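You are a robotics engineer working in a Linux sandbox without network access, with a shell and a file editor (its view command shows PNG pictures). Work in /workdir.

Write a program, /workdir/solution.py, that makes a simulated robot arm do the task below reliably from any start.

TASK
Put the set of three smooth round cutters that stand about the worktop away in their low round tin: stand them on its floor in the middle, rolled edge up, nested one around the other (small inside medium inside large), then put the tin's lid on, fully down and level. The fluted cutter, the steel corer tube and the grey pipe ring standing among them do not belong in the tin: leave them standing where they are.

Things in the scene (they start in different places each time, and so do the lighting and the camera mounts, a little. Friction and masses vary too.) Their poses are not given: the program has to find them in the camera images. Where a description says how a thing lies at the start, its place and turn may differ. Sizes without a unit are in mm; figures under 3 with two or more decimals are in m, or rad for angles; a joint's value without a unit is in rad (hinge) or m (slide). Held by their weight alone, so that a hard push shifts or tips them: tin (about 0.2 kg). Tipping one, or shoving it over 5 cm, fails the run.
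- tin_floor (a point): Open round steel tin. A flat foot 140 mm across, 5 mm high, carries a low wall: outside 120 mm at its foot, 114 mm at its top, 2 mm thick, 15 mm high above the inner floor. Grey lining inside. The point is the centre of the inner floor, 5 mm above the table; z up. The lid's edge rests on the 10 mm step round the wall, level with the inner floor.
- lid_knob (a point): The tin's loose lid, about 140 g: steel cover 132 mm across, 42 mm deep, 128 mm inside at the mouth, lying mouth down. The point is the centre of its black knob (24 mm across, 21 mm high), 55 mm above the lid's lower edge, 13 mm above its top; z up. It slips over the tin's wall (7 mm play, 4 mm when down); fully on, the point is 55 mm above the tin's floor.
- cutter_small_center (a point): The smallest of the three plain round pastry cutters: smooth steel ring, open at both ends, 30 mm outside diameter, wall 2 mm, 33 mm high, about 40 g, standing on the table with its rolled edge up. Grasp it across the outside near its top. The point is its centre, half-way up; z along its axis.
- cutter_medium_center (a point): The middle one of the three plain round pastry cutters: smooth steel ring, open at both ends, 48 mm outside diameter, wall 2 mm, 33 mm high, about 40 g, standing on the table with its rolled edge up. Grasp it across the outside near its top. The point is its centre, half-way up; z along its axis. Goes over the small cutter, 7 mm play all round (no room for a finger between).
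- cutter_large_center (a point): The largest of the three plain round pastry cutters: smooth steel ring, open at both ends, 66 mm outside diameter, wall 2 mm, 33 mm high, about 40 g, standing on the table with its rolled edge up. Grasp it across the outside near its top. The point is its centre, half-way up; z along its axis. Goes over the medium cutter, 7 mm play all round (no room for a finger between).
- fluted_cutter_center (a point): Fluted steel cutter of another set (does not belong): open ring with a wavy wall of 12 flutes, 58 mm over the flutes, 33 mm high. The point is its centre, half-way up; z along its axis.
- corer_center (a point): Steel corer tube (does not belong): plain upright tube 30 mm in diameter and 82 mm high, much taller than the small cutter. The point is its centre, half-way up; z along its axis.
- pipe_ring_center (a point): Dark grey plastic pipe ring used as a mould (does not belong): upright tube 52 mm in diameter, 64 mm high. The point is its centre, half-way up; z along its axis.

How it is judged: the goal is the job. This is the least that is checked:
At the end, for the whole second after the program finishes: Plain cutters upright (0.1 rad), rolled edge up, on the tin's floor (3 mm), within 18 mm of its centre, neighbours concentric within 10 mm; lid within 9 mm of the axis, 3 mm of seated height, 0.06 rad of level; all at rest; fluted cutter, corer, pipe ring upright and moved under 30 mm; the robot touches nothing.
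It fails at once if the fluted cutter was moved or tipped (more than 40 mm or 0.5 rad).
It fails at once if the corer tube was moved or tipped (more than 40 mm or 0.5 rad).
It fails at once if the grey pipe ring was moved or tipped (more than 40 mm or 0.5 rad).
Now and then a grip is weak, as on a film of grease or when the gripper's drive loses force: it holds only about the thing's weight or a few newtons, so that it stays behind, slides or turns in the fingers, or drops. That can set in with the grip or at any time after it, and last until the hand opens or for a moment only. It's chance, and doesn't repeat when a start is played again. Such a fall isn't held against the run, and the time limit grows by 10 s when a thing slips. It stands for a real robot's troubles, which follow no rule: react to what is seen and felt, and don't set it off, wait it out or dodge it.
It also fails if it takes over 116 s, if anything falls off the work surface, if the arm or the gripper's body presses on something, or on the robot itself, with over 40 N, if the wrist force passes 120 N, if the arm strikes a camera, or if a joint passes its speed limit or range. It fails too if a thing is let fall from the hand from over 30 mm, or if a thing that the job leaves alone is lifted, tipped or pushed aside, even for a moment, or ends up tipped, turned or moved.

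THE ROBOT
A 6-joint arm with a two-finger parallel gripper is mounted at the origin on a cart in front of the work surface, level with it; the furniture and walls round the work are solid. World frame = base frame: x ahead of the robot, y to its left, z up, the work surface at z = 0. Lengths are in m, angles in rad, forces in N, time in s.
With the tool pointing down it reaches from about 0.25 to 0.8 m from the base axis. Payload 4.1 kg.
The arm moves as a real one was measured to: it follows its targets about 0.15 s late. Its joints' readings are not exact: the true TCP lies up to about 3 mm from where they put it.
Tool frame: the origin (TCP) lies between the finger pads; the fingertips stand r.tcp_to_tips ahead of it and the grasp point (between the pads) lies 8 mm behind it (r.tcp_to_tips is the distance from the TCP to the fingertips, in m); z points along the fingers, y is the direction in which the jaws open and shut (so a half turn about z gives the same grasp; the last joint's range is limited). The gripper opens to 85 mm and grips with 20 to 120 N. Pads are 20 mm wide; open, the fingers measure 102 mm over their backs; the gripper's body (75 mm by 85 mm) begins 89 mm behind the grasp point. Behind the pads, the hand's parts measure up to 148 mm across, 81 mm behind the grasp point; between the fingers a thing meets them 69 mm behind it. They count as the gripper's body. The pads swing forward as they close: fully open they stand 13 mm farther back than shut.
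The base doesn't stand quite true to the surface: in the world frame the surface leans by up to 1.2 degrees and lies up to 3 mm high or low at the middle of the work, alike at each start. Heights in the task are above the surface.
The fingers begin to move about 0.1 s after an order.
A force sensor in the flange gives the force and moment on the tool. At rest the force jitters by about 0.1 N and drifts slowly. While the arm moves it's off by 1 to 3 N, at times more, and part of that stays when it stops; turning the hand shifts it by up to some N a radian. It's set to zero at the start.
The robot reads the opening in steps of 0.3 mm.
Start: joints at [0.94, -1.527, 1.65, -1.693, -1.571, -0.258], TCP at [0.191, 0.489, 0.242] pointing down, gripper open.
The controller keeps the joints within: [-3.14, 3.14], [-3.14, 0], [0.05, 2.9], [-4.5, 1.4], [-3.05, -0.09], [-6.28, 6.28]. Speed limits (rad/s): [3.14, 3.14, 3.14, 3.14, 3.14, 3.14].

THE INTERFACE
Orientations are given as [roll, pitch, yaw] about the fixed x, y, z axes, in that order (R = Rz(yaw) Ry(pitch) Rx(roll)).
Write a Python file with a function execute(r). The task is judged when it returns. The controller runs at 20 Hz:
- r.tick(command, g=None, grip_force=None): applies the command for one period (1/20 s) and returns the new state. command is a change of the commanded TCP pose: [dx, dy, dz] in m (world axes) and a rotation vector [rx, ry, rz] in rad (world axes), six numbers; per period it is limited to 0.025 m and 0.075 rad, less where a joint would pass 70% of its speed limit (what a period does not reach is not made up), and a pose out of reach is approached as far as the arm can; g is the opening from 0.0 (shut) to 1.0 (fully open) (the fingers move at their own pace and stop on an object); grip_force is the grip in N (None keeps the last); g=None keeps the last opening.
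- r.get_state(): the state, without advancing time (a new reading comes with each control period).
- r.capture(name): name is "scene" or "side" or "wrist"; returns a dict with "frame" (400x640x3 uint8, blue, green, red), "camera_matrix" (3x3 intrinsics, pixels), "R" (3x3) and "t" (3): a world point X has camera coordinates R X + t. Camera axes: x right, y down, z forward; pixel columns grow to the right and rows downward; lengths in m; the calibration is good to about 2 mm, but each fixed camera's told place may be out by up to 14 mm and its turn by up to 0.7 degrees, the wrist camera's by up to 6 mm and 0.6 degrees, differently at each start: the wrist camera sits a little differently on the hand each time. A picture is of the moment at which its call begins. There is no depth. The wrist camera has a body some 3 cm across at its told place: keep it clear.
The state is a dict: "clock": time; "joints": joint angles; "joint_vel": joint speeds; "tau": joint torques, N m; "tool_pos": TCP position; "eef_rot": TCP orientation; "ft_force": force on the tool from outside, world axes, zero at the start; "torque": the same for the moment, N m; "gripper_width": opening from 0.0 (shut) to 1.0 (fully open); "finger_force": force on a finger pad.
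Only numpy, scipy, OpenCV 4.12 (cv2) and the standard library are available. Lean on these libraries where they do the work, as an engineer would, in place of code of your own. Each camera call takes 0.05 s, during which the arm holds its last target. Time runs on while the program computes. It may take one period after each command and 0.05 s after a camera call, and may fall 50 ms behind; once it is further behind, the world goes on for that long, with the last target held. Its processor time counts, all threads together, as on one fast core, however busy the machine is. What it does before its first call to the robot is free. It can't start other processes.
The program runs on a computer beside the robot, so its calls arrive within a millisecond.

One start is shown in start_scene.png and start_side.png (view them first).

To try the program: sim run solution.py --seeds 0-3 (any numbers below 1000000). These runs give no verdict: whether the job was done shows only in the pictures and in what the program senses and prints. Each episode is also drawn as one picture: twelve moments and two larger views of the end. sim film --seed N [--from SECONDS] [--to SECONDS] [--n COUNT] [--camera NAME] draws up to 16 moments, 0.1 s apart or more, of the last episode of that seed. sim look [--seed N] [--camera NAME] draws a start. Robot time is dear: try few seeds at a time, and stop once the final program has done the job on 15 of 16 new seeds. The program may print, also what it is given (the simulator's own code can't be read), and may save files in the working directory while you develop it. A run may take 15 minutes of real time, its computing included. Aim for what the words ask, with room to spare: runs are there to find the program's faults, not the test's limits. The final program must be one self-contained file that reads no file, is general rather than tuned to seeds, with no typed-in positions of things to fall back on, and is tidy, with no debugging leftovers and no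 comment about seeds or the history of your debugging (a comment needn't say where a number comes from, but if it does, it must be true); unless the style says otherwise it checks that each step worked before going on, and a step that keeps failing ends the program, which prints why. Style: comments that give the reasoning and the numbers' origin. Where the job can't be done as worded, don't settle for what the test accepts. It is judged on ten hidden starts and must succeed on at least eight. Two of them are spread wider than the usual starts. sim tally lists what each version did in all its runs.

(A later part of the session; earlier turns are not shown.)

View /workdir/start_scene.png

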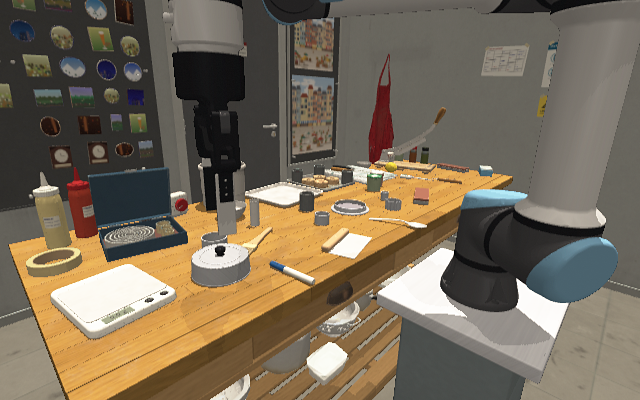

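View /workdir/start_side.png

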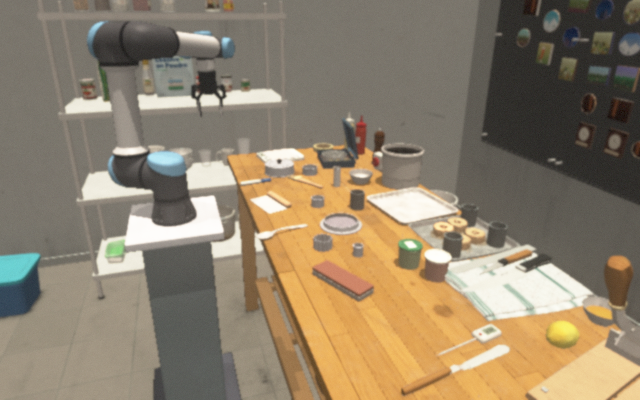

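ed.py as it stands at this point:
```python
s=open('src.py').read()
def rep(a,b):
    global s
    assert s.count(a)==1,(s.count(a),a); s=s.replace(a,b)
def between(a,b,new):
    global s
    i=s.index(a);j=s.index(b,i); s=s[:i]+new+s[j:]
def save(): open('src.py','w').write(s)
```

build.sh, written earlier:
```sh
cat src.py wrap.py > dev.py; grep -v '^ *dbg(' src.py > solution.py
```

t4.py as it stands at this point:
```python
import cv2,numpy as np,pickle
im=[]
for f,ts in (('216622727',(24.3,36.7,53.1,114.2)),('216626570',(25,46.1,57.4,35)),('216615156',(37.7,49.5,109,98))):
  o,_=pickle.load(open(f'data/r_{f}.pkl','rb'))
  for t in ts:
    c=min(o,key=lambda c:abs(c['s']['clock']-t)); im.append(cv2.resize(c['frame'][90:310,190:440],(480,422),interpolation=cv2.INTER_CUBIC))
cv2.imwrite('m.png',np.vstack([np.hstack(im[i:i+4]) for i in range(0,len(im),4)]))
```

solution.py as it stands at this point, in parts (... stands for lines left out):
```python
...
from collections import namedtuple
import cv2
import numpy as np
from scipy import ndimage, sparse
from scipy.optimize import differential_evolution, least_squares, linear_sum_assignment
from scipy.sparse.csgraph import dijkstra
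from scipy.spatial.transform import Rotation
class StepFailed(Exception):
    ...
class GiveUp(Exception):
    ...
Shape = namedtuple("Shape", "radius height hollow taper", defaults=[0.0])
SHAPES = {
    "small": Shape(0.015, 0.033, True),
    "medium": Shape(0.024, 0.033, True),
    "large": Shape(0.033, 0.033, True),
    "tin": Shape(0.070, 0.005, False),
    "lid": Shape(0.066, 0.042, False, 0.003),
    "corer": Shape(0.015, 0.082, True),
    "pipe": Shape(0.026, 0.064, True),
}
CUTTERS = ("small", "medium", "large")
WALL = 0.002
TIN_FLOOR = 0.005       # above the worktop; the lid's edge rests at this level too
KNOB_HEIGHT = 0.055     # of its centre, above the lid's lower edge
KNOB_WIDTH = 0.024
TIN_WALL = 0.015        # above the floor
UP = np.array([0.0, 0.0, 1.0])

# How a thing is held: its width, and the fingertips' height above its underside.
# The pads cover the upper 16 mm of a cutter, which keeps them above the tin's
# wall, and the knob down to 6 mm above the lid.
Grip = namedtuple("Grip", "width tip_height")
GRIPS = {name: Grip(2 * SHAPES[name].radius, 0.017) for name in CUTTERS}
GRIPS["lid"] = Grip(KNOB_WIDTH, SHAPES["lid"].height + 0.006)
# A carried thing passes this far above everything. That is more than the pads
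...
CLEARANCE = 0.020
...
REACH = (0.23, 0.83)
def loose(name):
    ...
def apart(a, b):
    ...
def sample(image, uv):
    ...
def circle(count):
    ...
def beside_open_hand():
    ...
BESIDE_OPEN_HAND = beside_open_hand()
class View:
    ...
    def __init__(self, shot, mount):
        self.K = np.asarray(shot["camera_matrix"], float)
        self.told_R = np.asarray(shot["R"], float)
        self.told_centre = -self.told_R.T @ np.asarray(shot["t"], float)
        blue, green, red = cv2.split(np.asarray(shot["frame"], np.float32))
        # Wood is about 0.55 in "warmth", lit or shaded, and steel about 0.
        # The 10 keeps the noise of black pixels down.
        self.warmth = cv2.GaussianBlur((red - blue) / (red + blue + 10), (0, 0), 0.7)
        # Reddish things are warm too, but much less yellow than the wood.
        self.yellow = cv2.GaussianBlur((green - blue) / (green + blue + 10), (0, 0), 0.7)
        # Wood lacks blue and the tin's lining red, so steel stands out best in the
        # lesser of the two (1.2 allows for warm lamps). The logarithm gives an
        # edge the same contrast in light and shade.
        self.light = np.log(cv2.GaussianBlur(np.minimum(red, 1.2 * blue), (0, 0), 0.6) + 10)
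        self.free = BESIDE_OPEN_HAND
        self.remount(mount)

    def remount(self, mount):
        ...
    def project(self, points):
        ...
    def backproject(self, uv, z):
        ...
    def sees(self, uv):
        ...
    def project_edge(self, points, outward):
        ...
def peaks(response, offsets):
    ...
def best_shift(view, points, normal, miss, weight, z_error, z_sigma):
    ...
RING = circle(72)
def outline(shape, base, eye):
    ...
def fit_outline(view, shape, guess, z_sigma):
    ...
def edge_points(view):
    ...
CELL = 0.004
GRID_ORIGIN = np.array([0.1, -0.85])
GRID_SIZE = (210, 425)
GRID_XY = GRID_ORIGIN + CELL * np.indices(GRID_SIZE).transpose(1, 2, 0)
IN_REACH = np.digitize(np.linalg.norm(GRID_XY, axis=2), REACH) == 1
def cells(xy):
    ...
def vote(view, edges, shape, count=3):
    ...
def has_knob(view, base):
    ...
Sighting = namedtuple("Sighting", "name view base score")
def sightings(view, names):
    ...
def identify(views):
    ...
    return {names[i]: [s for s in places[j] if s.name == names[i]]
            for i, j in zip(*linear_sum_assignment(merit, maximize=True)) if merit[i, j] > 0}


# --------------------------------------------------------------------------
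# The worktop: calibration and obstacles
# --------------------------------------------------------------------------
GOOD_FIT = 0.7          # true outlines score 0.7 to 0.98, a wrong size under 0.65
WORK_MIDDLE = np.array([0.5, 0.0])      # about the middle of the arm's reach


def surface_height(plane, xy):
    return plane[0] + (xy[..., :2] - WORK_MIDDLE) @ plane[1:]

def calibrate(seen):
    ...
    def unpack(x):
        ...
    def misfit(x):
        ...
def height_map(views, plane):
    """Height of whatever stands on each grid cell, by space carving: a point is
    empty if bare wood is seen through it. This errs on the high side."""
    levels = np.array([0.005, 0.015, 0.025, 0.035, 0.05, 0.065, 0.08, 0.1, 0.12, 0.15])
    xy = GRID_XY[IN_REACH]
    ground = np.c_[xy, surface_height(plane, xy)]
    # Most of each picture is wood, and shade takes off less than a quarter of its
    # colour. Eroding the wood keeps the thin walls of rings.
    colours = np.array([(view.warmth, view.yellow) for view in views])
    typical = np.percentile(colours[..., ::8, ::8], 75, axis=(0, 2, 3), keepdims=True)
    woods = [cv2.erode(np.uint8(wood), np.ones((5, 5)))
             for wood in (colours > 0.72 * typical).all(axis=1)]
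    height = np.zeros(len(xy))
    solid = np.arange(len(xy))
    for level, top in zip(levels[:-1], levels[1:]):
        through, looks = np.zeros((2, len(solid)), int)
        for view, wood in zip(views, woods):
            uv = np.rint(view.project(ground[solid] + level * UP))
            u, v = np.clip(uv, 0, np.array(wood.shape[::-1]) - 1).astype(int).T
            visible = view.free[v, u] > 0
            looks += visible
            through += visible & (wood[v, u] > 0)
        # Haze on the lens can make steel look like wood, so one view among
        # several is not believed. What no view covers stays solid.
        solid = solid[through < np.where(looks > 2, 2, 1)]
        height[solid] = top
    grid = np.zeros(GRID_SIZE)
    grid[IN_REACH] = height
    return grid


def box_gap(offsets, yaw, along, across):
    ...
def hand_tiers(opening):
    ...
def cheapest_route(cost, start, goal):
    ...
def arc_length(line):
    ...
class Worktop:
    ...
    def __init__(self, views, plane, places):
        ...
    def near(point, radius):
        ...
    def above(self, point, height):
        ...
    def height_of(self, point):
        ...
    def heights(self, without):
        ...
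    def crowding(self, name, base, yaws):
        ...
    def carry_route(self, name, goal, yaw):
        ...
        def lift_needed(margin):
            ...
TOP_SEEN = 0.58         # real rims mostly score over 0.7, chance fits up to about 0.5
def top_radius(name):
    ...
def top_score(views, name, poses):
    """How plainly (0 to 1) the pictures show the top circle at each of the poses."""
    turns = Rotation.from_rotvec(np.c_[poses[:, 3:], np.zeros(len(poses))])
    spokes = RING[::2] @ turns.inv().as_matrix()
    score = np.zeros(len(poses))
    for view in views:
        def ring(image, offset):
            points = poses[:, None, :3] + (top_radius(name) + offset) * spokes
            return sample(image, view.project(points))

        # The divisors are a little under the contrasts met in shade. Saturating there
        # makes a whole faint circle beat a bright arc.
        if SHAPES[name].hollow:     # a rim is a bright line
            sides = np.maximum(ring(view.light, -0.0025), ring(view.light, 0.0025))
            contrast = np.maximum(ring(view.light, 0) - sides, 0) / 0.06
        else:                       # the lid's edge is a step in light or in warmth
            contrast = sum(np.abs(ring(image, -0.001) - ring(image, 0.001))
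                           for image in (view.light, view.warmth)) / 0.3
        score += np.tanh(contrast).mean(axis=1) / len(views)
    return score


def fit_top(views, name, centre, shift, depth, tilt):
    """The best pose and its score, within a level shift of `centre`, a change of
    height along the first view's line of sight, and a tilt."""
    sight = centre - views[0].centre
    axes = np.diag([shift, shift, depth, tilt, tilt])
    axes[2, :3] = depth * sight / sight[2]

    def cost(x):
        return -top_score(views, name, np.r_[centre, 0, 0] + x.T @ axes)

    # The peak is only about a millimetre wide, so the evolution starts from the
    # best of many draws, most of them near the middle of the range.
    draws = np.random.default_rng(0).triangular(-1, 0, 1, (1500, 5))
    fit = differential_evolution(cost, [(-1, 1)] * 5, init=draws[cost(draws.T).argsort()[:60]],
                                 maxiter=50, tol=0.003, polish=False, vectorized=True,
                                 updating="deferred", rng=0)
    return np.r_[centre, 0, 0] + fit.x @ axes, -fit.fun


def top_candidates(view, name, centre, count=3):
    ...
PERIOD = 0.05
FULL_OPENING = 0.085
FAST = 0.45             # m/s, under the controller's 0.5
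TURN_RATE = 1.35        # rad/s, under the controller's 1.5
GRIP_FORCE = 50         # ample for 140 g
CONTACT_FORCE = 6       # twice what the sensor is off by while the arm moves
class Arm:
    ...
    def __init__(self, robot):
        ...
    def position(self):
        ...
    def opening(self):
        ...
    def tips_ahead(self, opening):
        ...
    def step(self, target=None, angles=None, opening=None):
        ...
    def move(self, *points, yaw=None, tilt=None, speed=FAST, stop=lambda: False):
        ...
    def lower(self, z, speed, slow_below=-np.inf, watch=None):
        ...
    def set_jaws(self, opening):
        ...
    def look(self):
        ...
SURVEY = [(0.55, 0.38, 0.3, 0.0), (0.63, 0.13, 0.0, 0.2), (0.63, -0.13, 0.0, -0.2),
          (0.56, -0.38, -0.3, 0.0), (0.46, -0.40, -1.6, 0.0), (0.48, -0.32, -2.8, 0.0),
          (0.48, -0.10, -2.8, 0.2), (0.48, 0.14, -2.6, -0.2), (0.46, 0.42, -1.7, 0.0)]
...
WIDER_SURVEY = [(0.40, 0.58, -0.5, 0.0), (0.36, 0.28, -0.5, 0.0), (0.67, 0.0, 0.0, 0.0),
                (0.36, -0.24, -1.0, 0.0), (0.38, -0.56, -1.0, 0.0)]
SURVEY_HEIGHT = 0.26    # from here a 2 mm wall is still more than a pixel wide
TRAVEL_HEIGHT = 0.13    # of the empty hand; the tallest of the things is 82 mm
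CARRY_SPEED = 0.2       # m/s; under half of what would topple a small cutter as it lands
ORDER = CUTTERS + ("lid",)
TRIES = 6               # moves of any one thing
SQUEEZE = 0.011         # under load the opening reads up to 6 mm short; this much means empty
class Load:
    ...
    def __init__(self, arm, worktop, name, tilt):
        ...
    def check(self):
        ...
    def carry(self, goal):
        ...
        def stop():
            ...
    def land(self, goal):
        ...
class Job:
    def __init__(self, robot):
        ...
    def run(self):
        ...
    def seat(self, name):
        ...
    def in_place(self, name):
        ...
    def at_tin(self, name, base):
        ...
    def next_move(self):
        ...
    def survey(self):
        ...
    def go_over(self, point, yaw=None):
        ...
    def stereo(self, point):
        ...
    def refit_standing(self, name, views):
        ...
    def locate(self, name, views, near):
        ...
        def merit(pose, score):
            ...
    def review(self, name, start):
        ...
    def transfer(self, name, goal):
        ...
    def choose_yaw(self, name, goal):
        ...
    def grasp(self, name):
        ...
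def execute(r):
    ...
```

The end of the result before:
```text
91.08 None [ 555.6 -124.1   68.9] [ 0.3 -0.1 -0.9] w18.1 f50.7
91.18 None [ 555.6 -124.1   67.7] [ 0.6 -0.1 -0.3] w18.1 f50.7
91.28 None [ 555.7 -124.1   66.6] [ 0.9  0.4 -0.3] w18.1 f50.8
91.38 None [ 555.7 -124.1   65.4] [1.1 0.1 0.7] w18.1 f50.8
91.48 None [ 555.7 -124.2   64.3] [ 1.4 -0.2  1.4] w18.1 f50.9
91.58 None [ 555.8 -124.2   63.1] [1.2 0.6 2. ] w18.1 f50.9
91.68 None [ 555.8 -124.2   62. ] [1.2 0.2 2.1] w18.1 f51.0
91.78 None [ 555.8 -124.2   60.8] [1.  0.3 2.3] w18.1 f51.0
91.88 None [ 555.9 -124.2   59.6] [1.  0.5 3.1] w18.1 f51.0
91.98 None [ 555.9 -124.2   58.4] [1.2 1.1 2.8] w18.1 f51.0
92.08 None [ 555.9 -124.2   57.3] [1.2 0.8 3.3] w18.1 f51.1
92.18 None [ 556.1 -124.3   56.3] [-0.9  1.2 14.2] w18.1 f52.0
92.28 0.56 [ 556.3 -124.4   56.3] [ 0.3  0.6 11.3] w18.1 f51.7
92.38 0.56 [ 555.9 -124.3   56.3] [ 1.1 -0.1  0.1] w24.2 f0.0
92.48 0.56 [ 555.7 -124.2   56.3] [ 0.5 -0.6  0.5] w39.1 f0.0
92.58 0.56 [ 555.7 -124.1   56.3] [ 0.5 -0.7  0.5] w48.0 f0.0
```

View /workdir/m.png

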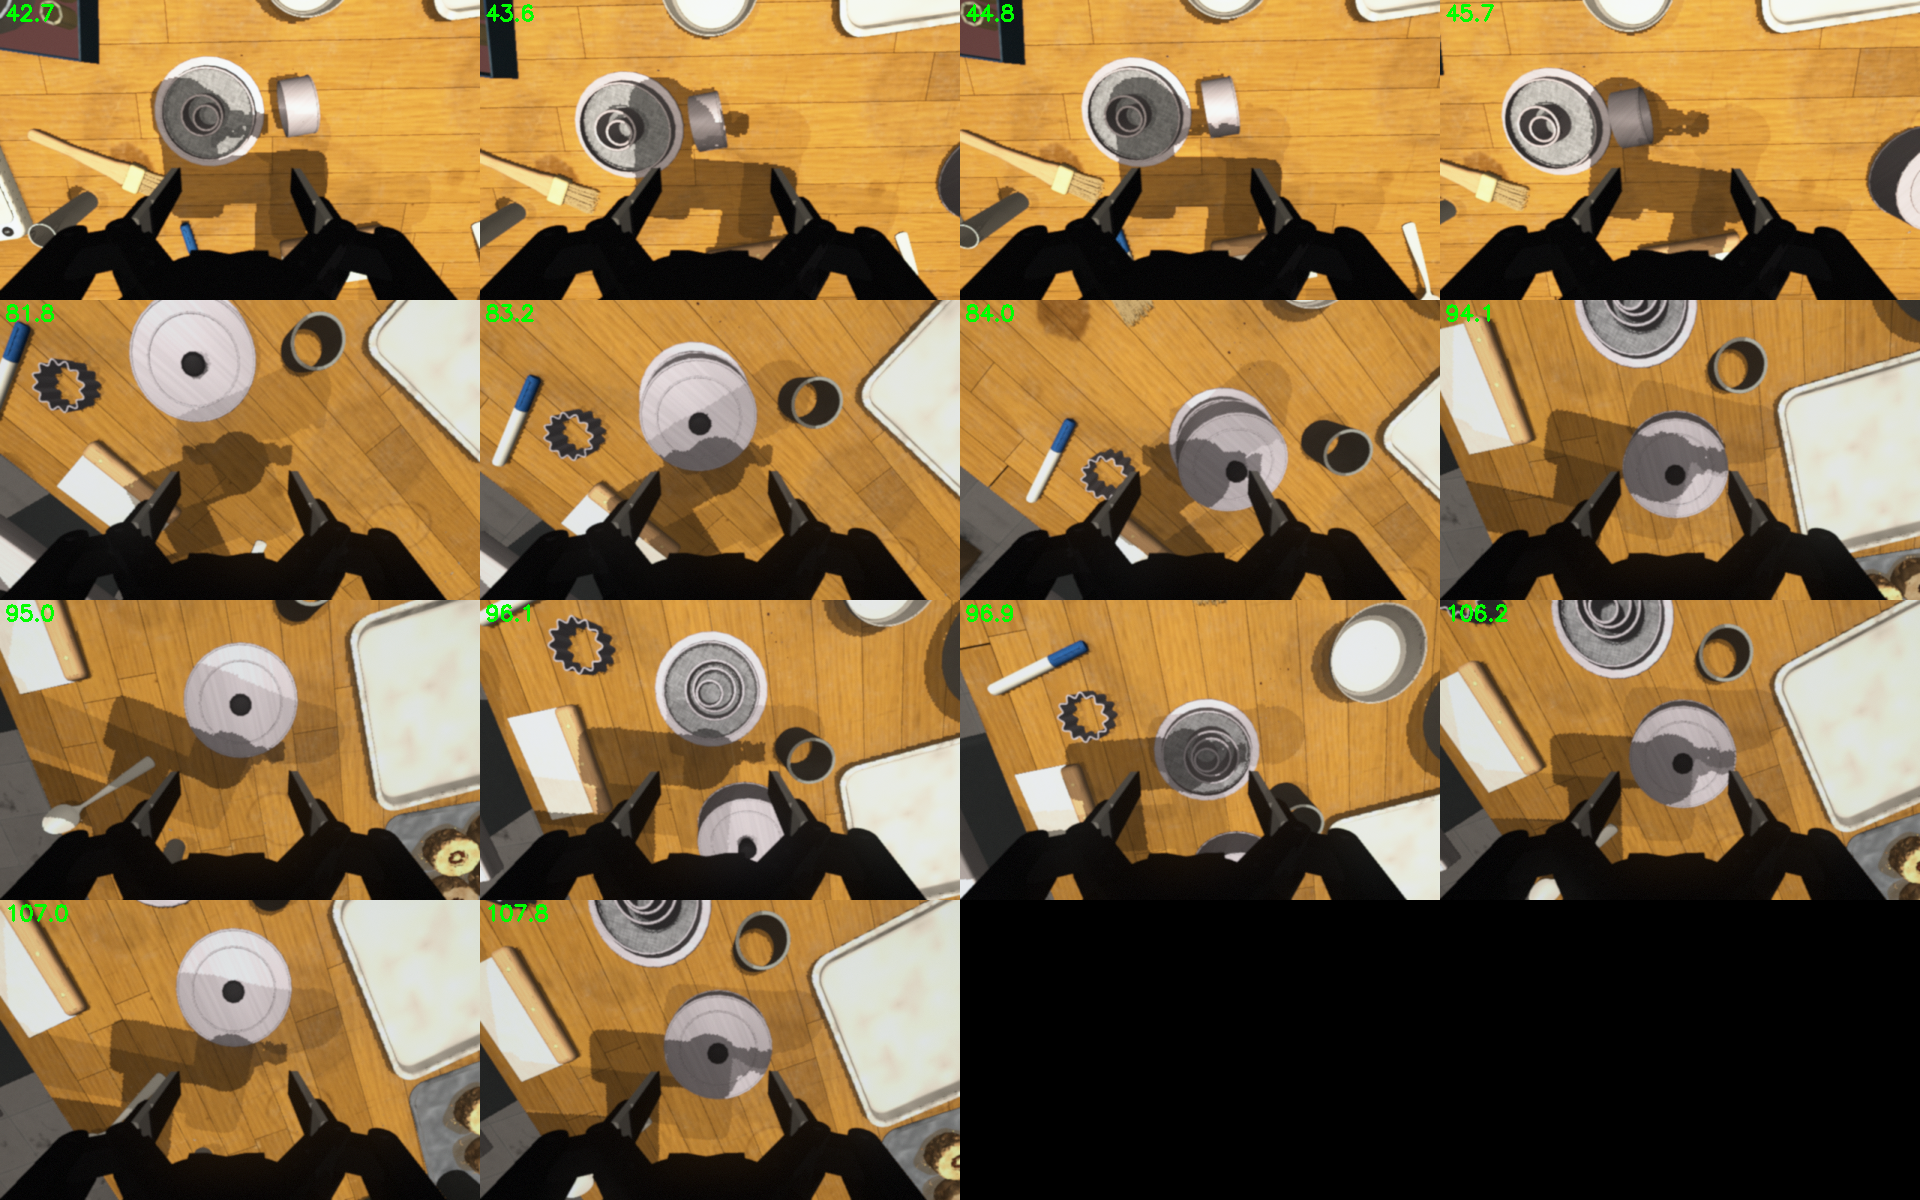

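```bash
cd /workdir; python3 - <<'E'
from ed import *
between("    turns = Rotation.from_rotvec(np.c_[poses","def fit_top",'''    turns = Rotation.from_rotvec(np.c_[poses[:, 3:], np.zeros(len(poses))]).inv().as_matrix()
    radius = top_radius(name)
    score = np.zeros(len(poses))
    for view in views:
        def ring(image, r, rise=0.0):
            points = poses[:, None, :3] + (r * RING[::2] + rise * UP) @ turns
            return sample(image, view.project(points))

        def plain(contrast, enough):
            # `enough` is a little under the contrast met in shade. Saturating
            # there makes a whole faint circle beat a bright arc.
            return np.tanh(np.maximum(contrast, 0) / enough).mean(axis=1)

        if SHAPES[name].hollow:
            # A rim is a bright line.
            inner, rim, outer = (ring(view.light, radius + d) for d in (-0.0025, 0, 0.0025))
            score += plain(rim - np.maximum(inner, outer), 0.06)
        else:
            # Outside the lid's top it is darker (its side) or warmer (the wood). The
            # black knob pins the centre, lest the lower edge pass for a tilted top.
            steel = view.light - view.warmth
            rise = KNOB_HEIGHT - SHAPES[name].height
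            knob, cover = (ring(view.light, KNOB_WIDTH / 2 + d, rise) for d in (-0.0015, 0.0015))
            score += 0.6 * plain(ring(steel, radius - 0.001) - ring(steel, radius + 0.001), 0.15)
            score += 0.4 * plain(cover - knob, 0.8)
    return score / len(views)


''')
rep('''            steel = view.light - view.warmth
''','''            top, beyond = (ring(view.light, radius + d) - ring(view.warmth, radius + d)
                           for d in (-0.001, 0.001))
''')
rep('''            score += 0.6 * plain(ring(steel, radius - 0.001) - ring(steel, radius + 0.001), 0.15)
            score += 0.4 * plain(cover - knob, 0.8)
''','''            score += 0.6 * plain(top - beyond, 0.15) + 0.4 * plain(cover - knob, 0.8)
''')
rep("    xy = GRID_XY[IN_REACH]\n","    mapped = np.linalg.norm(GRID_XY, axis=2) < REACH[1] + 0.08     # the hand's half-width more\n    xy = GRID_XY[mapped]\n")
rep("grid[IN_REACH] = height","grid[mapped] = height")
save()
E
sh build.sh
cat > t8.py <<'E'
import pickle,glob
exec(open('src.py').read())
np.set_printoptions(precision=2,suppress=True,linewidth=200)
def dbg(*a):
  if 'cand' not in a[0]: print(*a,end=' ')
cs=[(f,200,'tin') for f in '216480613 216615156 217165372 217174828 217182986 217198592 218605340 218522711'.split()]+[('218980571',t,w) for t,w in((84.1,'tin'),(95.1,'lid'),(107.1,'lid'),(97,'tin'),(74,'tin'))]
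for f,t,w in cs:
  o,_=pickle.load(open(f'data/r_{f}.pkl','rb'))
  V=[View(c,np.zeros(6)) for c in o if c['s']['clock']<12.7]
  m,pl,B,_=calibrate(identify(V))
  j=Job.__new__(Job);j.places=B;j.askew={};j.worktop=Worktop(V,pl,B)
  V=[View(c,m) for c in o if c['s']['clock']<t][-2:]
  print(f,t,w,end=' ');print(j.locate('lid',V,B[w]),j.askew,j.in_place('lid'))
E
python3 t8.py
```

```bash
cd /workdir; sed -n '/^class Worktop/,$p' solution.py | head -c 29500
```

```text
216480613 200 tin    lid top [ 0.49 -0.21 -2.41] [0.04 0.04] 1.073608124256134 True {} True
216615156 200 tin    lid top [ 1.22 -0.47 -2.88] [0.01 0.03] 1.023338758945465 True {} True
217165372 200 tin    lid top [ 0.16 -0.47 -3.11] [-0.02  0.02] 1.0504621505737304 True {} True
217174828 200 tin    lid top [-0.49  2.23 -3.47] [0.01 0.01] 0.9894827842712403 True {} True
217182986 200 tin    lid top [-1.09  0.02 -3.66] [0.01 0.  ] 1.0874853372573852 True {} True
217198592 200 tin    lid top [-0.35 -0.58 -2.21] [-0.01  0.04] 1.005216234922409 True {} True
218605340 200 tin    lid top [ 1.43 -1.37 -3.01] [ 0.01 -0.04] 1.0612822413444518 True {} True
218522711 200 tin    lid top [-0.71 -1.86 -0.78] [-0.02 -0.02] 1.0599230170249938 True {} True
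218980571 84.1 tin    lid top [ -2.06 -18.39   2.05] [ 0.13 -0.03] 0.8978098034858704 True {'lid': array([ 0.13, -0.03])} False
218980571 95.1 lid    lid top [ -2.25 -10.18  -3.11] [0.   0.02] 0.9270710051059723 True {} False
218980571 107.1 lid    lid top [ 1.16  2.35 -3.97] [-0.01  0.  ] 1.070288622379303 True {} False
218980571 97 tin    lid top [ 2.25  1.72 -8.52] [ 0.01 -0.05] 0.15 False {} False
218980571 74 tin    lid top [ 3.19  0.13 -9.89] [-0.01 -0.11] 0.5965368390083313 True {'lid': array([-0.01, -0.11])} False
```

```text
class Worktop:
    """What is known of the worktop: its plane, the things, and the clutter."""

    def __init__(self, views, plane, places):
        self.plane = plane
        self.tilt = np.array([plane[2], -plane[1]])     # about x and y
        self.places = places        # centre of the underside of each thing
        self.clutter = height_map(views, plane)
        for name, base in places.items():
            shape = SHAPES[name]
            if name in ("corer", "pipe"):
                on_it = self.near(base, shape.radius + CELL)
                self.clutter[on_it] = np.maximum(self.clutter[on_it], shape.height)
            else:
                # These are put in by heights(). Carving leaves them 2 cells wider.
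                self.clutter[self.near(base, shape.radius + 2 * CELL)] = 0

    @staticmethod
    def near(point, radius):
        return np.linalg.norm(GRID_XY - point[:2], axis=2) < radius

    def above(self, point, height):
        """The point at a height above the worktop, at the place of `point`."""
        return np.r_[point[:2], surface_height(self.plane, point) + height]

    def height_of(self, point):
        return point[2] - surface_height(self.plane, point)

    def heights(self, without):
        """Height map of everything but one thing."""
        grid = self.clutter.copy()
        parts = [(name, SHAPES[name].radius, SHAPES[name].height) for name in CUTTERS + ("lid",)]
        parts += [("tin", SHAPES["tin"].radius, TIN_FLOOR + TIN_WALL),
                  ("lid", KNOB_WIDTH / 2, KNOB_HEIGHT + 0.011)]         # top of the knob
        for name, radius, height in parts:
            if name != without:
                base = self.places[name]
                on_it = self.near(base, radius + CELL / 2)
                grid[on_it] = np.maximum(grid[on_it], self.height_of(base) + height)
        return grid

    def crowding(self, name, base, yaws):
        """For each yaw, how close the hand comes to other things when it stands
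        open round the named one at `base`; 0 means room enough."""
        heights = self.heights(without=name)
        tips = self.height_of(base) + GRIPS[name].tip_height
        cost = np.zeros(len(yaws))
        for k, (rise, along, across) in enumerate(hand_tiers(loose(name))):
            tall = self.near(base, 0.12) & (heights > tips + rise - 0.003)
            if tall.any():
                gap = box_gap(GRID_XY[tall][:, None] - base[:2], yaws, along, across).min(axis=0)
                # 25 mm is room enough. The map exaggerates heights, so the
                # upper boxes count for less.
                cost += np.maximum(1 - gap / 0.025, 0) ** 2 / 3 ** k
        return cost

    def carry_route(self, name, goal, yaw):
        """Route for the underside of a held thing. It keeps low and over bare wood
        where it can, so that a thing that slips lands upright and hits nothing.
        Also returns for each point whether there is room to set the thing down."""
        start, grip = self.places[name], GRIPS[name]
        heights = self.heights(without=name).astype(np.float32)
        offsets = CELL * (np.indices((51, 51)).transpose(1, 2, 0) - 25)
        bodies = [(0.0, np.linalg.norm(offsets, axis=2) - SHAPES[name].radius)]
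        bodies += [(grip.tip_height + rise, box_gap(offsets, yaw, along, across))
                   for rise, along, across in hand_tiers(grip.width)]

        def lift_needed(margin):
            return np.max([cv2.dilate(heights, np.uint8(gap <= margin)) - rise
                           for rise, gap in bodies], axis=0)

        # 12 mm to the side covers the map's error and the arm's cutting of corners;
        # at the ends, where it is slow, 5 mm does. Preferring 22 mm leaves room
        # for the smoothing. The last term keeps the route within reach.
        at_ends = self.near(start, 0.02) | self.near(goal, 0.02)
        needed = np.where(at_ends, lift_needed(0.005), lift_needed(0.012))
        generous = lift_needed(0.022)
        cost = 1 + 60 * (needed + generous) + 100 * ~self.near(np.zeros(2), 0.78)
        xy = cheapest_route(cost, start[:2], goal[:2])
        lift = needed[cells(xy)]
        lift[0] = max(lift[0], self.height_of(start))
        # Climb and sink at no more than 45 degrees.
        s = arc_length(xy)
        lift = (lift - np.abs(s - s[:, None])).max(axis=1) + CLEARANCE
        return np.c_[xy, surface_height(self.plane, xy) + lift], generous[cells(xy)] <= 0


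# --------------------------------------------------------------------------
# The top circle of a cutter or the lid, which also shows against the grey tin.
# A pose is the circle's centre and its tilt about x and y.
# --------------------------------------------------------------------------
TOP_SEEN = 0.58         # real rims mostly score over 0.7, chance fits up to about 0.5


def top_radius(name):
    """Of the middle of a cutter's rim, or of the edge of the lid's top."""
    shape = SHAPES[name]
    return shape.radius - shape.taper - shape.hollow * WALL / 2


def top_score(views, name, poses):
    """How plainly (0 to 1) the pictures show the top circle at each of the poses."""
    turns = Rotation.from_rotvec(np.c_[poses[:, 3:], np.zeros(len(poses))]).inv().as_matrix()
    radius = top_radius(name)
    score = np.zeros(len(poses))
    for view in views:
        def ring(image, r, rise=0.0):
            points = poses[:, None, :3] + (r * RING[::2] + rise * UP) @ turns
            return sample(image, view.project(points))

        def plain(contrast, enough):
            # `enough` is a little under the contrast met in shade. Saturating
            # there makes a whole faint circle beat a bright arc.
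            return np.tanh(np.maximum(contrast, 0) / enough).mean(axis=1)

        if SHAPES[name].hollow:
            # A rim is a bright line.
            inner, rim, outer = (ring(view.light, radius + d) for d in (-0.0025, 0, 0.0025))
            score += plain(rim - np.maximum(inner, outer), 0.06)
        else:
            # Outside the lid's top it is darker (its side) or warmer (the wood). The
            # black knob pins the centre, lest the lower edge pass for a tilted top.
            top, beyond = (ring(view.light, radius + d) - ring(view.warmth, radius + d)
                           for d in (-0.001, 0.001))
            rise = KNOB_HEIGHT - SHAPES[name].height
            knob, cover = (ring(view.light, KNOB_WIDTH / 2 + d, rise) for d in (-0.0015, 0.0015))
            score += 0.6 * plain(top - beyond, 0.15) + 0.4 * plain(cover - knob, 0.8)
    return score / len(views)


def fit_top(views, name, centre, shift, depth, tilt):
    """The best pose and its score, within a level shift of `centre`, a change of
    height along the first view's line of sight, and a tilt."""
    sight = centre - views[0].centre
    axes = np.diag([shift, shift, depth, tilt, tilt])
    axes[2, :3] = depth * sight / sight[2]

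    def cost(x):
        return -top_score(views, name, np.r_[centre, 0, 0] + x.T @ axes)

    # The peak is only about a millimetre wide, so the evolution starts from the
    # best of many draws, most of them near the middle of the range.
    draws = np.random.default_rng(0).triangular(-1, 0, 1, (1500, 5))
    fit = differential_evolution(cost, [(-1, 1)] * 5, init=draws[cost(draws.T).argsort()[:60]],
                                 maxiter=50, tol=0.003, polish=False, vectorized=True,
                                 updating="deferred", rng=0)
    return np.r_[centre, 0, 0] + fit.x @ axes, -fit.fun


def top_candidates(view, name, centre, count=3):
    """Likely places of a top circle, tilted by up to 45 degrees, within 0.1 m of
    `centre`: ellipses are matched to the picture laid flat at its height."""
    radius = 1000 * top_radius(name)        # the flat picture has 1 px to the mm
    half = int(1.15 * radius) + 3
    steps = np.arange(-100 - half, 101 + half) / 1000
    uv = view.project(centre + np.stack(np.meshgrid(steps, steps, 0.0), axis=-1)[:, :, 0])
    feature, size = (cv2.MORPH_TOPHAT, 5) if SHAPES[name].hollow else (cv2.MORPH_GRADIENT, 3)
    lines = cv2.morphologyEx(sample(view.light, uv), feature, np.ones((size, size)))
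    lines = np.tanh(lines / (0.1 if SHAPES[name].hollow else 0.3)) * sample(view.free, uv)
    forms = [(1.0, 0)] + [(squash, angle) for squash in (0.92, 0.82, 0.7)
                          for angle in range(0, 180, 20)]
    match = np.zeros((201, 201), np.float32)
    for scale in (0.95, 1.0, 1.05, 1.1):    # a higher circle looks larger
        for squash, angle in forms:
            template = np.zeros((2 * half + 1,) * 2, np.uint8)
            across = 2 * radius * scale
            cv2.ellipse(template, ((half, half), (across, across * squash), angle), 255, 1, cv2.LINE_AA)
            template = np.float32(template / template.sum())
            match = np.maximum(match, cv2.matchTemplate(lines, template, cv2.TM_CCORR))
    v, u = np.nonzero(match >= cv2.dilate(match, np.ones((9, 9))))
    best = np.argsort(-match[v, u])[:count]
    return centre + np.c_[u[best] - 100, v[best] - 100, np.zeros(len(best))] / 1000


# --------------------------------------------------------------------------
# The arm
# --------------------------------------------------------------------------
PERIOD = 0.05
FULL_OPENING = 0.085
FAST = 0.45             # m/s, under the controller's 0.5
TURN_RATE = 1.35        # rad/s, under the controller's 1.5
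GRIP_FORCE = 50         # ample for 140 g
CONTACT_FORCE = 6       # twice what the sensor is off by while the arm moves


class Arm:
    """Moves the tool and keeps track of the commanded pose."""

    def __init__(self, robot):
        self.robot = robot
        self.state = robot.get_state()
        self.target = self.position
        self.turn = Rotation.from_euler("xyz", self.state["eef_rot"])
        # Tilt about x and y, then yaw. The yaw is not wrapped, so the last joint
        # always unwinds the way it came.
        self.angles = np.array([0.0, 0.0, self.state["eef_rot"][2]])
        self.mount = np.zeros(6)

    @property
    def position(self):
        return np.array(self.state["tool_pos"], float)

    @property
    def opening(self):
        return self.state["gripper_width"] * FULL_OPENING

    def tips_ahead(self, opening):
        """How far the fingertips are beyond the TCP. They swing back on an arc as
        they open, 13 mm in all and most of it at the end."""
        return self.robot.tcp_to_tips - 0.013 * (opening / FULL_OPENING) ** 2.5

    def step(self, target=None, angles=None, opening=None):
        target = self.target if target is None else np.array(target, float)
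        angles = self.angles if angles is None else angles
        turn = Rotation.from_euler("zxy", angles[[2, 0, 1]]) * Rotation.from_euler("x", np.pi)
        command = np.r_[target - self.target, (turn * self.turn.inv()).as_rotvec()]
        g = None if opening is None else opening / FULL_OPENING
        self.state = self.robot.tick(command, g, GRIP_FORCE)
        self.target, self.angles, self.turn = target, angles, turn

    def move(self, *points, yaw=None, tilt=None, speed=FAST, stop=lambda: False):
        """Go through the points and come to rest. `stop` is asked every period
        whether to halt early. Returns whether the end was reached."""
        line = np.vstack([self.target, *points])
        s = arc_length(line)
        first = self.angles
        last = np.r_[first[:2] if tilt is None else tilt, first[2] if yaw is None else yaw]
        # A constant rate, eased in and out over 0.3 s. The last joint has to make
        # up for the base's swing as well as turn the hand; the controller allows
        # it 70 % of 3.14 rad/s.
        turn = np.linalg.norm(last - first)
        duration = max(s[-1] / speed, turn / TURN_RATE, (turn + s[-1] / 0.33) / 2.0)
        rate = np.convolve(np.ones(int(duration / PERIOD) + 1), np.ones(6))
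        finished = True
        for done in np.cumsum(rate) / rate.sum():
            if stop():
                finished = False
                break
            self.step([np.interp(done * s[-1], s, axis) for axis in line.T],
                      first + done * (last - first))
        for waited in range(20):
            self.step()
            stop()
            if waited >= 3 and np.abs(self.state["joint_vel"]).max() < 0.02:
                break
        if np.linalg.norm(self.position - self.target) > 0.004:
            raise GiveUp(f"the arm cannot get to {self.target.round(3)}")
        return finished

    def lower(self, z, speed, slow_below=-np.inf, watch=None):
        """Go straight down to z, stopping at a touch. Returns whether it touched."""
        readings = []
        for _ in range(3):      # the sensor's zero wanders, so take a fresh one
            self.step()
            readings.append(self.state["ft_force"][2])
        zero = np.mean(readings)
        waited = 0
        while waited < 6:       # the arm is 0.15 s late, and nearly there after twice that
            # At 12 mm/s the arm runs on by only about a millimetre after a touch.
            pace = speed if self.target[2] - speed * PERIOD > slow_below else 0.012
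            self.step(np.r_[self.target[:2], max(z, self.target[2] - pace * PERIOD)])
            waited += self.target[2] <= z
            if self.state["ft_force"][2] - zero > CONTACT_FORCE:
                self.step(np.r_[self.target[:2], self.position[2]])
                return True
            if watch:
                watch()
        return False

    def set_jaws(self, opening):
        """Order an opening and wait until the fingers stand still."""
        widths = []
        for _ in range(40):
            self.step(opening=opening)
            widths.append(self.opening)
            # They start 0.1 s late, and the reading comes in steps of 0.3 mm.
            if len(widths) >= 6 and np.ptp(widths[-3:]) < 0.0004:
                break

    def look(self):
        return View(self.robot.capture("wrist"), self.mount)


# --------------------------------------------------------------------------
# The job
# --------------------------------------------------------------------------
# Survey stops: x, y, yaw, tilt about x. The camera sits 79 mm off the tool's axis;
# it covers the far half of the reach going one way and, turned round, the near
# half coming back. The turn and the tilts tell a shifted mount from shifted things.
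SURVEY = [(0.55, 0.38, 0.3, 0.0), (0.63, 0.13, 0.0, 0.2), (0.63, -0.13, 0.0, -0.2),
          (0.56, -0.38, -0.3, 0.0), (0.46, -0.40, -1.6, 0.0), (0.48, -0.32, -2.8, 0.0),
          (0.48, -0.10, -2.8, 0.2), (0.48, 0.14, -2.6, -0.2), (0.46, 0.42, -1.7, 0.0)]
# If something is missing: between those stops, and out to both ends of the reach.
WIDER_SURVEY = [(0.40, 0.58, -0.5, 0.0), (0.36, 0.28, -0.5, 0.0), (0.67, 0.0, 0.0, 0.0),
                (0.36, -0.24, -1.0, 0.0), (0.38, -0.56, -1.0, 0.0)]
SURVEY_HEIGHT = 0.26    # from here a 2 mm wall is still more than a pixel wide
TRAVEL_HEIGHT = 0.13    # of the empty hand; the tallest of the things is 82 mm
CARRY_SPEED = 0.2       # m/s; under half of what would topple a small cutter as it lands
ORDER = CUTTERS + ("lid",)
TRIES = 6               # moves of any one thing
SQUEEZE = 0.011         # under load the opening reads up to 6 mm short; this much means empty


class Load:
    """A thing in the hand."""

    def __init__(self, arm, worktop, name, tilt):
        self.arm, self.worktop, self.name = arm, worktop, name
        # From the TCP to its underside, which in a thing held askew lies off to one
        # side, and has an edge that droops.
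        self.hang = worktop.places[name] - arm.position
        self.hang -= SHAPES[name].height * np.cross(np.r_[tilt, 0], UP)
        self.droop = SHAPES[name].radius * np.sin(np.linalg.norm(tilt))
        self.weak = False
        self.untouched = 0      # periods for which the pads have felt nothing

    def check(self):
        """Follow the thing and feel the grip; called every period."""
        force = self.arm.state["finger_force"]
        # Holding even a cutter's 0.4 N takes a few tenths of a newton on a pad.
        self.untouched = self.untouched + 1 if force < 0.02 else 0
        if self.arm.opening < GRIPS[self.name].width - SQUEEZE or self.untouched > 5:
            raise StepFailed("it slipped out of the fingers")
        self.weak |= force < GRIP_FORCE / 4
        if not self.untouched:
            self.worktop.places[self.name] = self.arm.position + self.hang

    def carry(self, goal):
        """Take it to above `goal`. Once the grip has felt weak it may have slid, and
        may yet drop, so it is set down at the first place with room, to be gripped anew."""
        arm = self.arm
        route, roomy = self.worktop.carry_route(self.name, goal, arm.angles[2])
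        route += self.droop * UP - self.hang
        # There is also room where it stands on the wood now.
        roomy[0] |= self.worktop.height_of(self.worktop.places[self.name]) < TIN_FLOOR / 2

        def stop():
            self.check()
            return self.weak and roomy[np.linalg.norm((route - arm.target)[:, :2], axis=1).argmin()]

        if not (arm.move(route[0], speed=0.1, stop=stop)
                and arm.move(*route, speed=CARRY_SPEED, stop=stop)):
            self.land(self.worktop.above(arm.target + self.hang, 0))
            raise StepFailed("the grip went weak, so it was set down")

    def land(self, goal):
        """Lower it until it is felt to land. Returns whether that was at `goal`."""
        # In a weak grip the thing slides up as it lands and no touch is felt, so
        # the move ends 5 mm past the expected height in any case.
        landing = goal[2] - self.hang[2]
        self.arm.lower(landing - 0.005, 0.045, landing + self.droop + 0.004, self.check)
        early = self.arm.position[2] - landing - self.droop
        # Having slid in the fingers it lands early by at most what the pads covered
        # (16 mm; 7 mm below the knob's middle). A cutter in its way makes that
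        # 33 mm, and the tin's wall under the lid 15 mm.
        return early < (0.011 if self.name == "lid" else 0.022)


class Job:
    def __init__(self, robot):
        self.arm = Arm(robot)
        self.worktop = None
        self.places = {}    # shared with the worktop
        self.homes = {}     # where the things were found, and so have room
        self.askew = {}     # tilts of the things that do not stand flat on the wood or in the tin

    def run(self):
        self.survey()
        self.homes = dict(self.places)
        moves = dict.fromkeys(ORDER, 0)
        while not all(map(self.in_place, ORDER)):
            name, into_tin = self.next_move()
            moves[name] += 1
            if moves[name] > TRIES:
                raise GiveUp(f"{name}: still not in its place after {TRIES} tries")
            start = self.places[name]
            try:
                self.transfer(name, self.seat(name) if into_tin else self.homes[name])
            except StepFailed as trouble:
                print(f"{name}: {trouble}")
                self.arm.set_jaws(loose(name))
            self.review(name, start)

    # ---- Deciding

    def seat(self, name):
        """Where a thing belongs: round the next smaller cutter, or on the tin's axis."""
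        centre = {"medium": "small", "large": "medium"}.get(name, "tin")
        return self.worktop.above(self.places[centre], TIN_FLOOR)

    def in_place(self, name):
        """Standing flat, and inside the task's limits: 18 mm off centre, 10 mm off the
        neighbour, 9 mm for the lid. A ring that is down round another, or a lid
        that is on, cannot be 8 mm off."""
        base = self.places[name]
        return (name not in self.askew and apart(base, self.seat(name)) < 0.008
                and apart(base, self.places["tin"]) < 0.014)

    def at_tin(self, name, base):
        """Whether the thing, standing at `base`, overlaps the tin."""
        return apart(base, self.places["tin"]) < SHAPES[name].radius + SHAPES["tin"].radius

    def next_move(self):
        """The thing to move next, and whether into the tin or back to its first place."""
        name = next(n for n in ORDER if not self.in_place(n))
        for later in reversed(ORDER[ORDER.index(name) + 1:]):
            if self.at_tin(later, self.places[later]):
                return later, False     # it is in the way
        # A thing gripped askew would not fit, and under a lid that is not on
        # properly the cutters need another look.
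        hides_cutters = name == "lid" and self.at_tin(name, self.places[name])
        return name, not (name in self.askew or hides_cutters)

    # ---- Looking

    def survey(self):
        arm, views = self.arm, [self.arm.look()]
        for stops in (SURVEY, WIDER_SURVEY):
            for x, y, yaw, tilt in stops:
                arm.move((x, y, SURVEY_HEIGHT), yaw=yaw, tilt=(tilt, 0))
                views.append(arm.look())
            seen = identify(views)
            missing = [name for name in ORDER + ("tin",)
                       if name not in seen or seen[name][0].score < GOOD_FIT]
            if not missing:
                break
        else:
            raise GiveUp(f"not found on the worktop: {', '.join(missing)}")
        arm.mount, plane, self.places, misfit = calibrate(seen)
        if misfit > 2:
            raise GiveUp(f"the survey's pictures disagree by {misfit:.1f} px")
        self.worktop = Worktop(views, plane, self.places)

    def go_over(self, point, yaw=None):
        """Take the empty hand up, and across to above a point, square to the worktop."""
        arm, top = self.arm, self.worktop
        if top.height_of(arm.target) < TRAVEL_HEIGHT - 0.005:
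            arm.move(top.above(arm.target, TRAVEL_HEIGHT), speed=0.3)
        arm.step(opening=FULL_OPENING)
        arm.move(top.above(point, TRAVEL_HEIGHT), yaw=yaw, tilt=top.tilt)

    def stereo(self, point):
        """Two pictures of a place, 80 mm apart: that gives heights to a few mm."""
        # Drawing the hand back by 25 mm keeps the fingers out of the lid's outline.
        # Stepping round the base, rather than outward, stays within reach.
        yaw = self.arm.angles[2]
        middle = point - 0.025 * np.array([np.cos(yaw), np.sin(yaw), 0])
        radius = np.linalg.norm(middle[:2])
        side = 0.04 * np.cross(UP, middle) / radius
        middle *= np.clip(radius, 0.3, 0.78) / radius
        views = []
        for stop in sorted([middle + side, middle - side], key=lambda p: apart(p, self.arm.target)):
            self.go_over(stop)
            views.append(self.arm.look())
        return views

    def refit_standing(self, name, views):
        """Update the place of a thing that stands on the wood, if its outline shows."""
        fits = [fit_outline(view, SHAPES[name], self.worktop.above(self.places[name], 0), 0.0005)
                for view in views]
        bases = [base for base, score in fits if score > 0.55]
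        if bases:
            self.places[name] = np.mean(bases, axis=0)
        return bool(bases)

    def locate(self, name, views, near):
        """Update how a thing stands, if the pictures show it at or around `near`."""
        top, shape = self.worktop, SHAPES[name]
        expected = top.above(near, self.at_tin(name, near) * TIN_FLOOR + shape.height)
        # The other rings on the wood have look-alike rims, and the tin's foot has an
        # edge like the lid's.
        others = [n for n, base in self.places.items()
                  if n != name and SHAPES[n].hollow and not self.at_tin(n, base)]

        def merit(pose, score):
            base = pose[:3] - shape.height * UP
            return score * (all(apart(base, self.places[n]) > SHAPES[n].radius for n in others)
                            and (shape.hollow or any(has_knob(view, base) for view in views)))

        # A chance fit at the one expected place scores some 0.15 less than the
        # best chance fit of a wide search, so this one gets that much start.
        pose, score = fit_top(views, name, expected, 0.005, 0.010, 0.15)
        best = merit(pose, score) + 0.15
        if best < TOP_SEEN + 0.2:
            # It may have landed on something: allow from 15 mm lower to 45 mm
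            # higher than on the wood, and a tilt of up to 45 degrees.
            for pair in (views, views[::-1]):
                for centre in top_candidates(pair[0], name, top.above(near, shape.height + 0.015)):
                    fit = fit_top(pair, name, centre, 0.004, 0.03, 0.8)
                    if merit(*fit) > best:
                        pose, best = fit[0], merit(*fit)
        if best < TOP_SEEN:
            return False

        # The place is taken straight below the top, which is where it is gripped.
        base, tilt = pose[:3] - shape.height * UP, pose[3:] - top.tilt
        # It can stand flat clear of the tin, or on the tin's floor: inside the wall
        # (58 mm radius), or, the lid, round it (4 mm play); 2 mm are added for error.
        play = 0.058 - shape.radius if shape.hollow else 0.004
        on_floor = apart(base, self.places["tin"]) < play + 0.002
        # Resting on the wall or on a cutter lifts one side by 15 mm or more: the
        # middle by 7.5 mm, and the edge by as much again. Both are measured to
        # about 2 mm. If it stands flat, the height is known better than measured.
        flat = ((on_floor or not self.at_tin(name, base))
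                and top.height_of(base) < on_floor * TIN_FLOOR + 0.006
                and np.linalg.norm(tilt) * shape.radius < (0.005 if shape.hollow else 0.004))
        if flat:
            sight = pose[:3] - np.mean([view.centre for view in views], axis=0)
            base += sight / sight[2] * (on_floor * TIN_FLOOR - top.height_of(base))
            self.askew.pop(name, None)
        else:
            self.askew[name] = tilt
        self.places[name] = base
        return True

    def review(self, name, start):
        """See where a move has left the thing, and whether the tin is still in order."""
        # Look where it left the hand, then back along the way, then round about.
        last = self.places[name]
        for near in [last, (last + start) / 2, start, *(last + 0.14 * circle(4))]:
            views = self.stereo(near)
            if self.locate(name, views, near):
                break
        else:
            raise GiveUp(f"{name}: not found standing anywhere near; it may have fallen over")
        if not any(self.at_tin(name, base) for base in (start, last, self.places[name])):
            return
        if apart(near, self.places["tin"]) > 0.03:
            views = self.stereo(self.places["tin"])
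        if not self.refit_standing("tin", views):
            for sighting in sightings(views[0], ["tin"]):       # it may have been knocked aside
                if sighting.score > GOOD_FIT:
                    self.places["tin"] = sighting.base
                    self.refit_standing("tin", views)
        there = [n for n in ORDER if self.at_tin(n, self.places[n])]
        if any(n == "lid" or n in self.askew for n in there):
            return      # it hides the cutters; they are looked at if it is taken off
        for other in there:
            if other != name and not self.locate(other, views, self.places[other]):
                raise GiveUp(f"{other}: no longer seen standing in the tin")

    # ---- Handling

    def transfer(self, name, goal):
        """Pick a thing up and set it down with its underside at `goal`."""
        arm = self.arm
        self.go_over(self.places[name], self.choose_yaw(name, goal))
        if name not in self.askew and not self.at_tin(name, self.places[name]):
            self.refit_standing(name, [arm.look()])
        self.grasp(name)
        load = Load(arm, self.worktop, name, self.askew.get(name, np.zeros(2)))
        load.carry(goal)
        if not load.land(goal):
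            load.carry(self.homes[name])
            load.land(self.homes[name])
            raise StepFailed("it met something on the way down and was taken back")
        arm.set_jaws(loose(name))

    def choose_yaw(self, name, goal):
        """One yaw for the whole move, so that what error is left in the camera's
        mount shifts the grip and the goal alike and cancels."""
        top, base = self.worktop, self.places[name]
        # Two radians either side of straight outward offers every direction of
        # the jaws and keeps the last joint far from its limits.
        yaws = np.arctan2(base[1], base[0]) + np.linspace(-2, 2, 41)
        cost = top.crowding(name, base, yaws) + top.crowding(name, goal, yaws)
        cost += 0.02 * np.abs(yaws - self.arm.angles[2])        # tie-break: turn least
        if name in self.askew:
            # With the jaws along the axis of the tilt, both pads get the same hold.
            cost += 3 * np.abs(np.c_[np.cos(yaws), np.sin(yaws)] @ self.askew[name])
        return yaws[cost.argmin()]

    def grasp(self, name):
        arm, grip = self.arm, GRIPS[name]
        point = self.places[name] + (grip.tip_height + arm.tips_ahead(grip.width)) * UP
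        arm.step(opening=loose(name))
        arm.move(point + 0.022 * UP, speed=0.3)
        if arm.lower(point[2], 0.05):
            if arm.position[2] > point[2] + 0.006:
                raise StepFailed("the fingers met something on the way down")
            arm.move(arm.target + 0.002 * UP)       # low eno
```

```bash
cd /workdir; python3 - <<'E'
from ed import *
rep("for d in (-0.0015, 0.0015))","for d in (-0.003, 0.003))")
rep("score += 0.6 * plain(top - beyond, 0.15) + 0.4 * plain(cover - knob, 0.8)","score += plain(top - beyond, 0.15) * plain(cover - knob, 0.4)")
rep("< (0.005 if shape.hollow else 0.004))","< 0.005)")
between("    def in_place","    def at_tin",'''    def in_place(self, name):
        """Standing flat, and inside the task's limits: 18 mm off centre, 10 mm off the
        neighbour, 9 mm for the lid. A ring that is down round another, or a lid
        that is on, is at most 7 mm off its seat; 1.5 mm are added for error."""
        base = self.places[name]
        # A nest that has been nudged as a whole is not unpacked for that alone.
        nested = name == "small" and apart(base, self.places["medium"]) < 0.0085
        return (name not in self.askew and apart(base, self.places["tin"]) < 0.014
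                and (nested or apart(base, self.seat(name)) < 0.0085))

''')
rep('''    mapped = np.linalg.norm(GRID_XY, axis=2) < REACH[1] + 0.08     # the hand's half-width more
''','''    # The hand sticks out 80 mm beyond the reach.
    mapped = np.linalg.norm(GRID_XY, axis=2) < REACH[1] + 0.08
''')
rep('CUTTERS = ("small", "medium", "large")\n','CUTTERS = ("small", "medium", "large")\nORDER = CUTTERS + ("lid",)      # inner ones first: no finger fits between two cutters\n')
rep('ORDER = CUTTERS + ("lid",)\nTRIES','TRIES')
rep('for name in CUTTERS + ("lid",)]','for name in ORDER]')
rep("FULL_OPENING = 0.085\nFAST","FAST")
rep("# How a thing is held:","FULL_OPENING = 0.085\n# How a thing is held:")
rep("GOOD_FIT = 0.7          # true outlines score 0.7 to 0.98, a wrong size under 0.65","GOOD_FIT = 0.7          # a clear view of the right outline scores 0.8 to 0.98")
rep('''        # Wood is about 0.55''','''        # Wood is about 0.55''')
save()
E
sh build.sh; python3 t8.py; grep -n "dbg\|CUTTERS" solution.py; awk 'length>100' solution.py
```

```text
216480613 200 tin    lid top [ 0.7  -0.51 -1.12] [ 0.04 -0.01] 1.0783702969551086 True {} True
216615156 200 tin    lid top [ 1.75  0.3  -0.93] [-0.01 -0.02] 1.0551905572414397 True {} True
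217165372 200 tin    lid top [-0.31 -0.51 -1.92] [ 0.   -0.01] 1.0505343914031982 True {} True
217174828 200 tin    lid top [-0.47  2.27 -4.29] [-0.  0.] 0.956270569562912 True {} True
217182986 200 tin    lid top [-1.42  0.22 -2.76] [-0.   -0.02] 1.0916957199573516 True {} True
217198592 200 tin    lid top [-0.04  0.02 -1.91] [-0.    0.03] 0.9705440938472748 True {} True
218605340 200 tin    lid top [ 1.8  -1.13 -2.52] [-0.03 -0.03] 1.1234805822372436 True {} True
218522711 200 tin    lid top [-0.62 -1.91 -0.04] [-0.02 -0.02] 1.1163482010364532 True {} True
218980571 84.1 tin    lid top [ -2.39 -18.22   0.23] [ 0.15 -0.01] 0.9362414479255676 True {'lid': array([ 0.15, -0.01])} False
218980571 95.1 lid    lid top [-2.12 -9.72 -1.17] [0.03 0.01] 0.9928999245166779 True {} False
218980571 107.1 lid    lid top [ 1.43  2.43 -2.2 ] [-0.   -0.02] 1.1293804883956908 True {} False
218980571 97 tin    lid top [ 1.88  2.73 -9.97] [-0.04 -0.11] 0.15 False {} False
218980571 74 tin    lid top [ 3.17  1.08 -9.98] [-0.04 -0.12] 0.15 False {} False
50:CUTTERS = ("small", "medium", "large")
51:ORDER = CUTTERS + ("lid",)      # inner ones first: no finger fits between two cutters
64:GRIPS = {name: Grip(2 * SHAPES[name].radius, 0.017) for name in CUTTERS}
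    points = [shape.radius * RING + top_is_outer[:, None] * (shape.height * UP - shape.taper * RING)]
            cv2.ellipse(template, ((half, half), (across, across * squash), angle), 255, 1, cv2.LINE_AA)
```

```bash
cd /workdir; python3 - <<'E'
from ed import *
rep("    points = [shape.radius * RING + top_is_outer[:, None] * (shape.height * UP - shape.taper * RING)]","    to_top = shape.height * UP - shape.taper * RING\n    points = [shape.radius * RING + top_is_outer[:, None] * to_top]")
rep("            cv2.ellipse(template, ((half, half), (across, across * squash), angle), 255, 1, cv2.LINE_AA)","            box = ((half, half), (across, across * squash), angle)\n            cv2.ellipse(template, box, 255, 1, cv2.LINE_AA)")
save()
E
sh build.sh; sim run solution.py --seeds 100-103; sim run solution.py --seeds 104-107
```

```text
seed 100: ran (60.66 s, 0.46 s of it while the program computed)
  peaks (forces smoothed over 0.04 s; joint_speed as a share of its limit): {'wrist_N': 14.88, 'joint_speed': 0.46}
  printed:
    Done: the cutters are nested in the tin and the lid is on.
seed 101: ran (63.19 s, 0.49 s of it while the program computed)
  peaks (forces smoothed over 0.04 s; joint_speed as a share of its limit): {'wrist_N': 16.7, 'joint_speed': 0.5}
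  printed:
    Done: the cutters are nested in the tin and the lid is on.
seed 102: ran (58.93 s, 0.47 s of it while the program computed)
  peaks (forces smoothed over 0.04 s; joint_speed as a share of its limit): {'wrist_N': 17.17, 'joint_speed': 0.47}
  printed:
    Done: the cutters are nested in the tin and the lid is on.
seed 103: ran (59.99 s, 0.44 s of it while the program computed)
  peaks (forces smoothed over 0.04 s; joint_speed as a share of its limit): {'wrist_N': 15.69, 'joint_speed': 0.49}
  printed:
    Done: the cutters are nested in the tin and the lid is on.
seed 100 drawn, picture: /workdir/pics/film_31_100.png
seed 101 drawn, picture: /workdir/pics/film_31_101.png
seed 102 drawn, picture: /workdir/pics/film_31_102.png
seed 103 drawn, picture: /workdir/pics/film_31_103.png
4 run
seed 104: ran (74.54 s, 0.49 s of it while the program computed)
  peaks (forces smoothed over 0.04 s; joint_speed as a share of its limit): {'wrist_N': 17.6, 'joint_speed': 0.47}
  printed:
    medium: the grip went weak, so it was set down
    lid: the grip went weak, so it was set down
    Done: the cutters are nested in the tin and the lid is on.
seed 105: ran (63.37 s, 0.62 s of it while the program computed)
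  peaks (forces smoothed over 0.04 s; joint_speed as a share of its limit): {'wrist_N': 15.93, 'joint_speed': 0.52}
  printed:
    Done: the cutters are nested in the tin and the lid is on.
seed 106: ran (67.08 s, 0.53 s of it while the program computed)
  peaks (forces smoothed over 0.04 s; joint_speed as a share of its limit): {'wrist_N': 18.13, 'joint_speed': 0.54}
  printed:
    Done: the cutters are nested in the tin and the lid is on.
seed 107: ran (62.53 s, 0.53 s of it while the program computed)
  peaks (forces smoothed over 0.04 s; joint_speed as a share of its limit): {'wrist_N': 16.04, 'joint_speed': 0.46}
  printed:
    Done: the cutters are nested in the tin and the lid is on.
seed 104 drawn, picture: /workdir/pics/film_35_104.png
seed 105 drawn, picture: /workdir/pics/film_35_105.png
seed 106 drawn, picture: /workdir/pics/film_35_106.png
seed 107 drawn, picture: /workdir/pics/film_35_107.png
4 run
```

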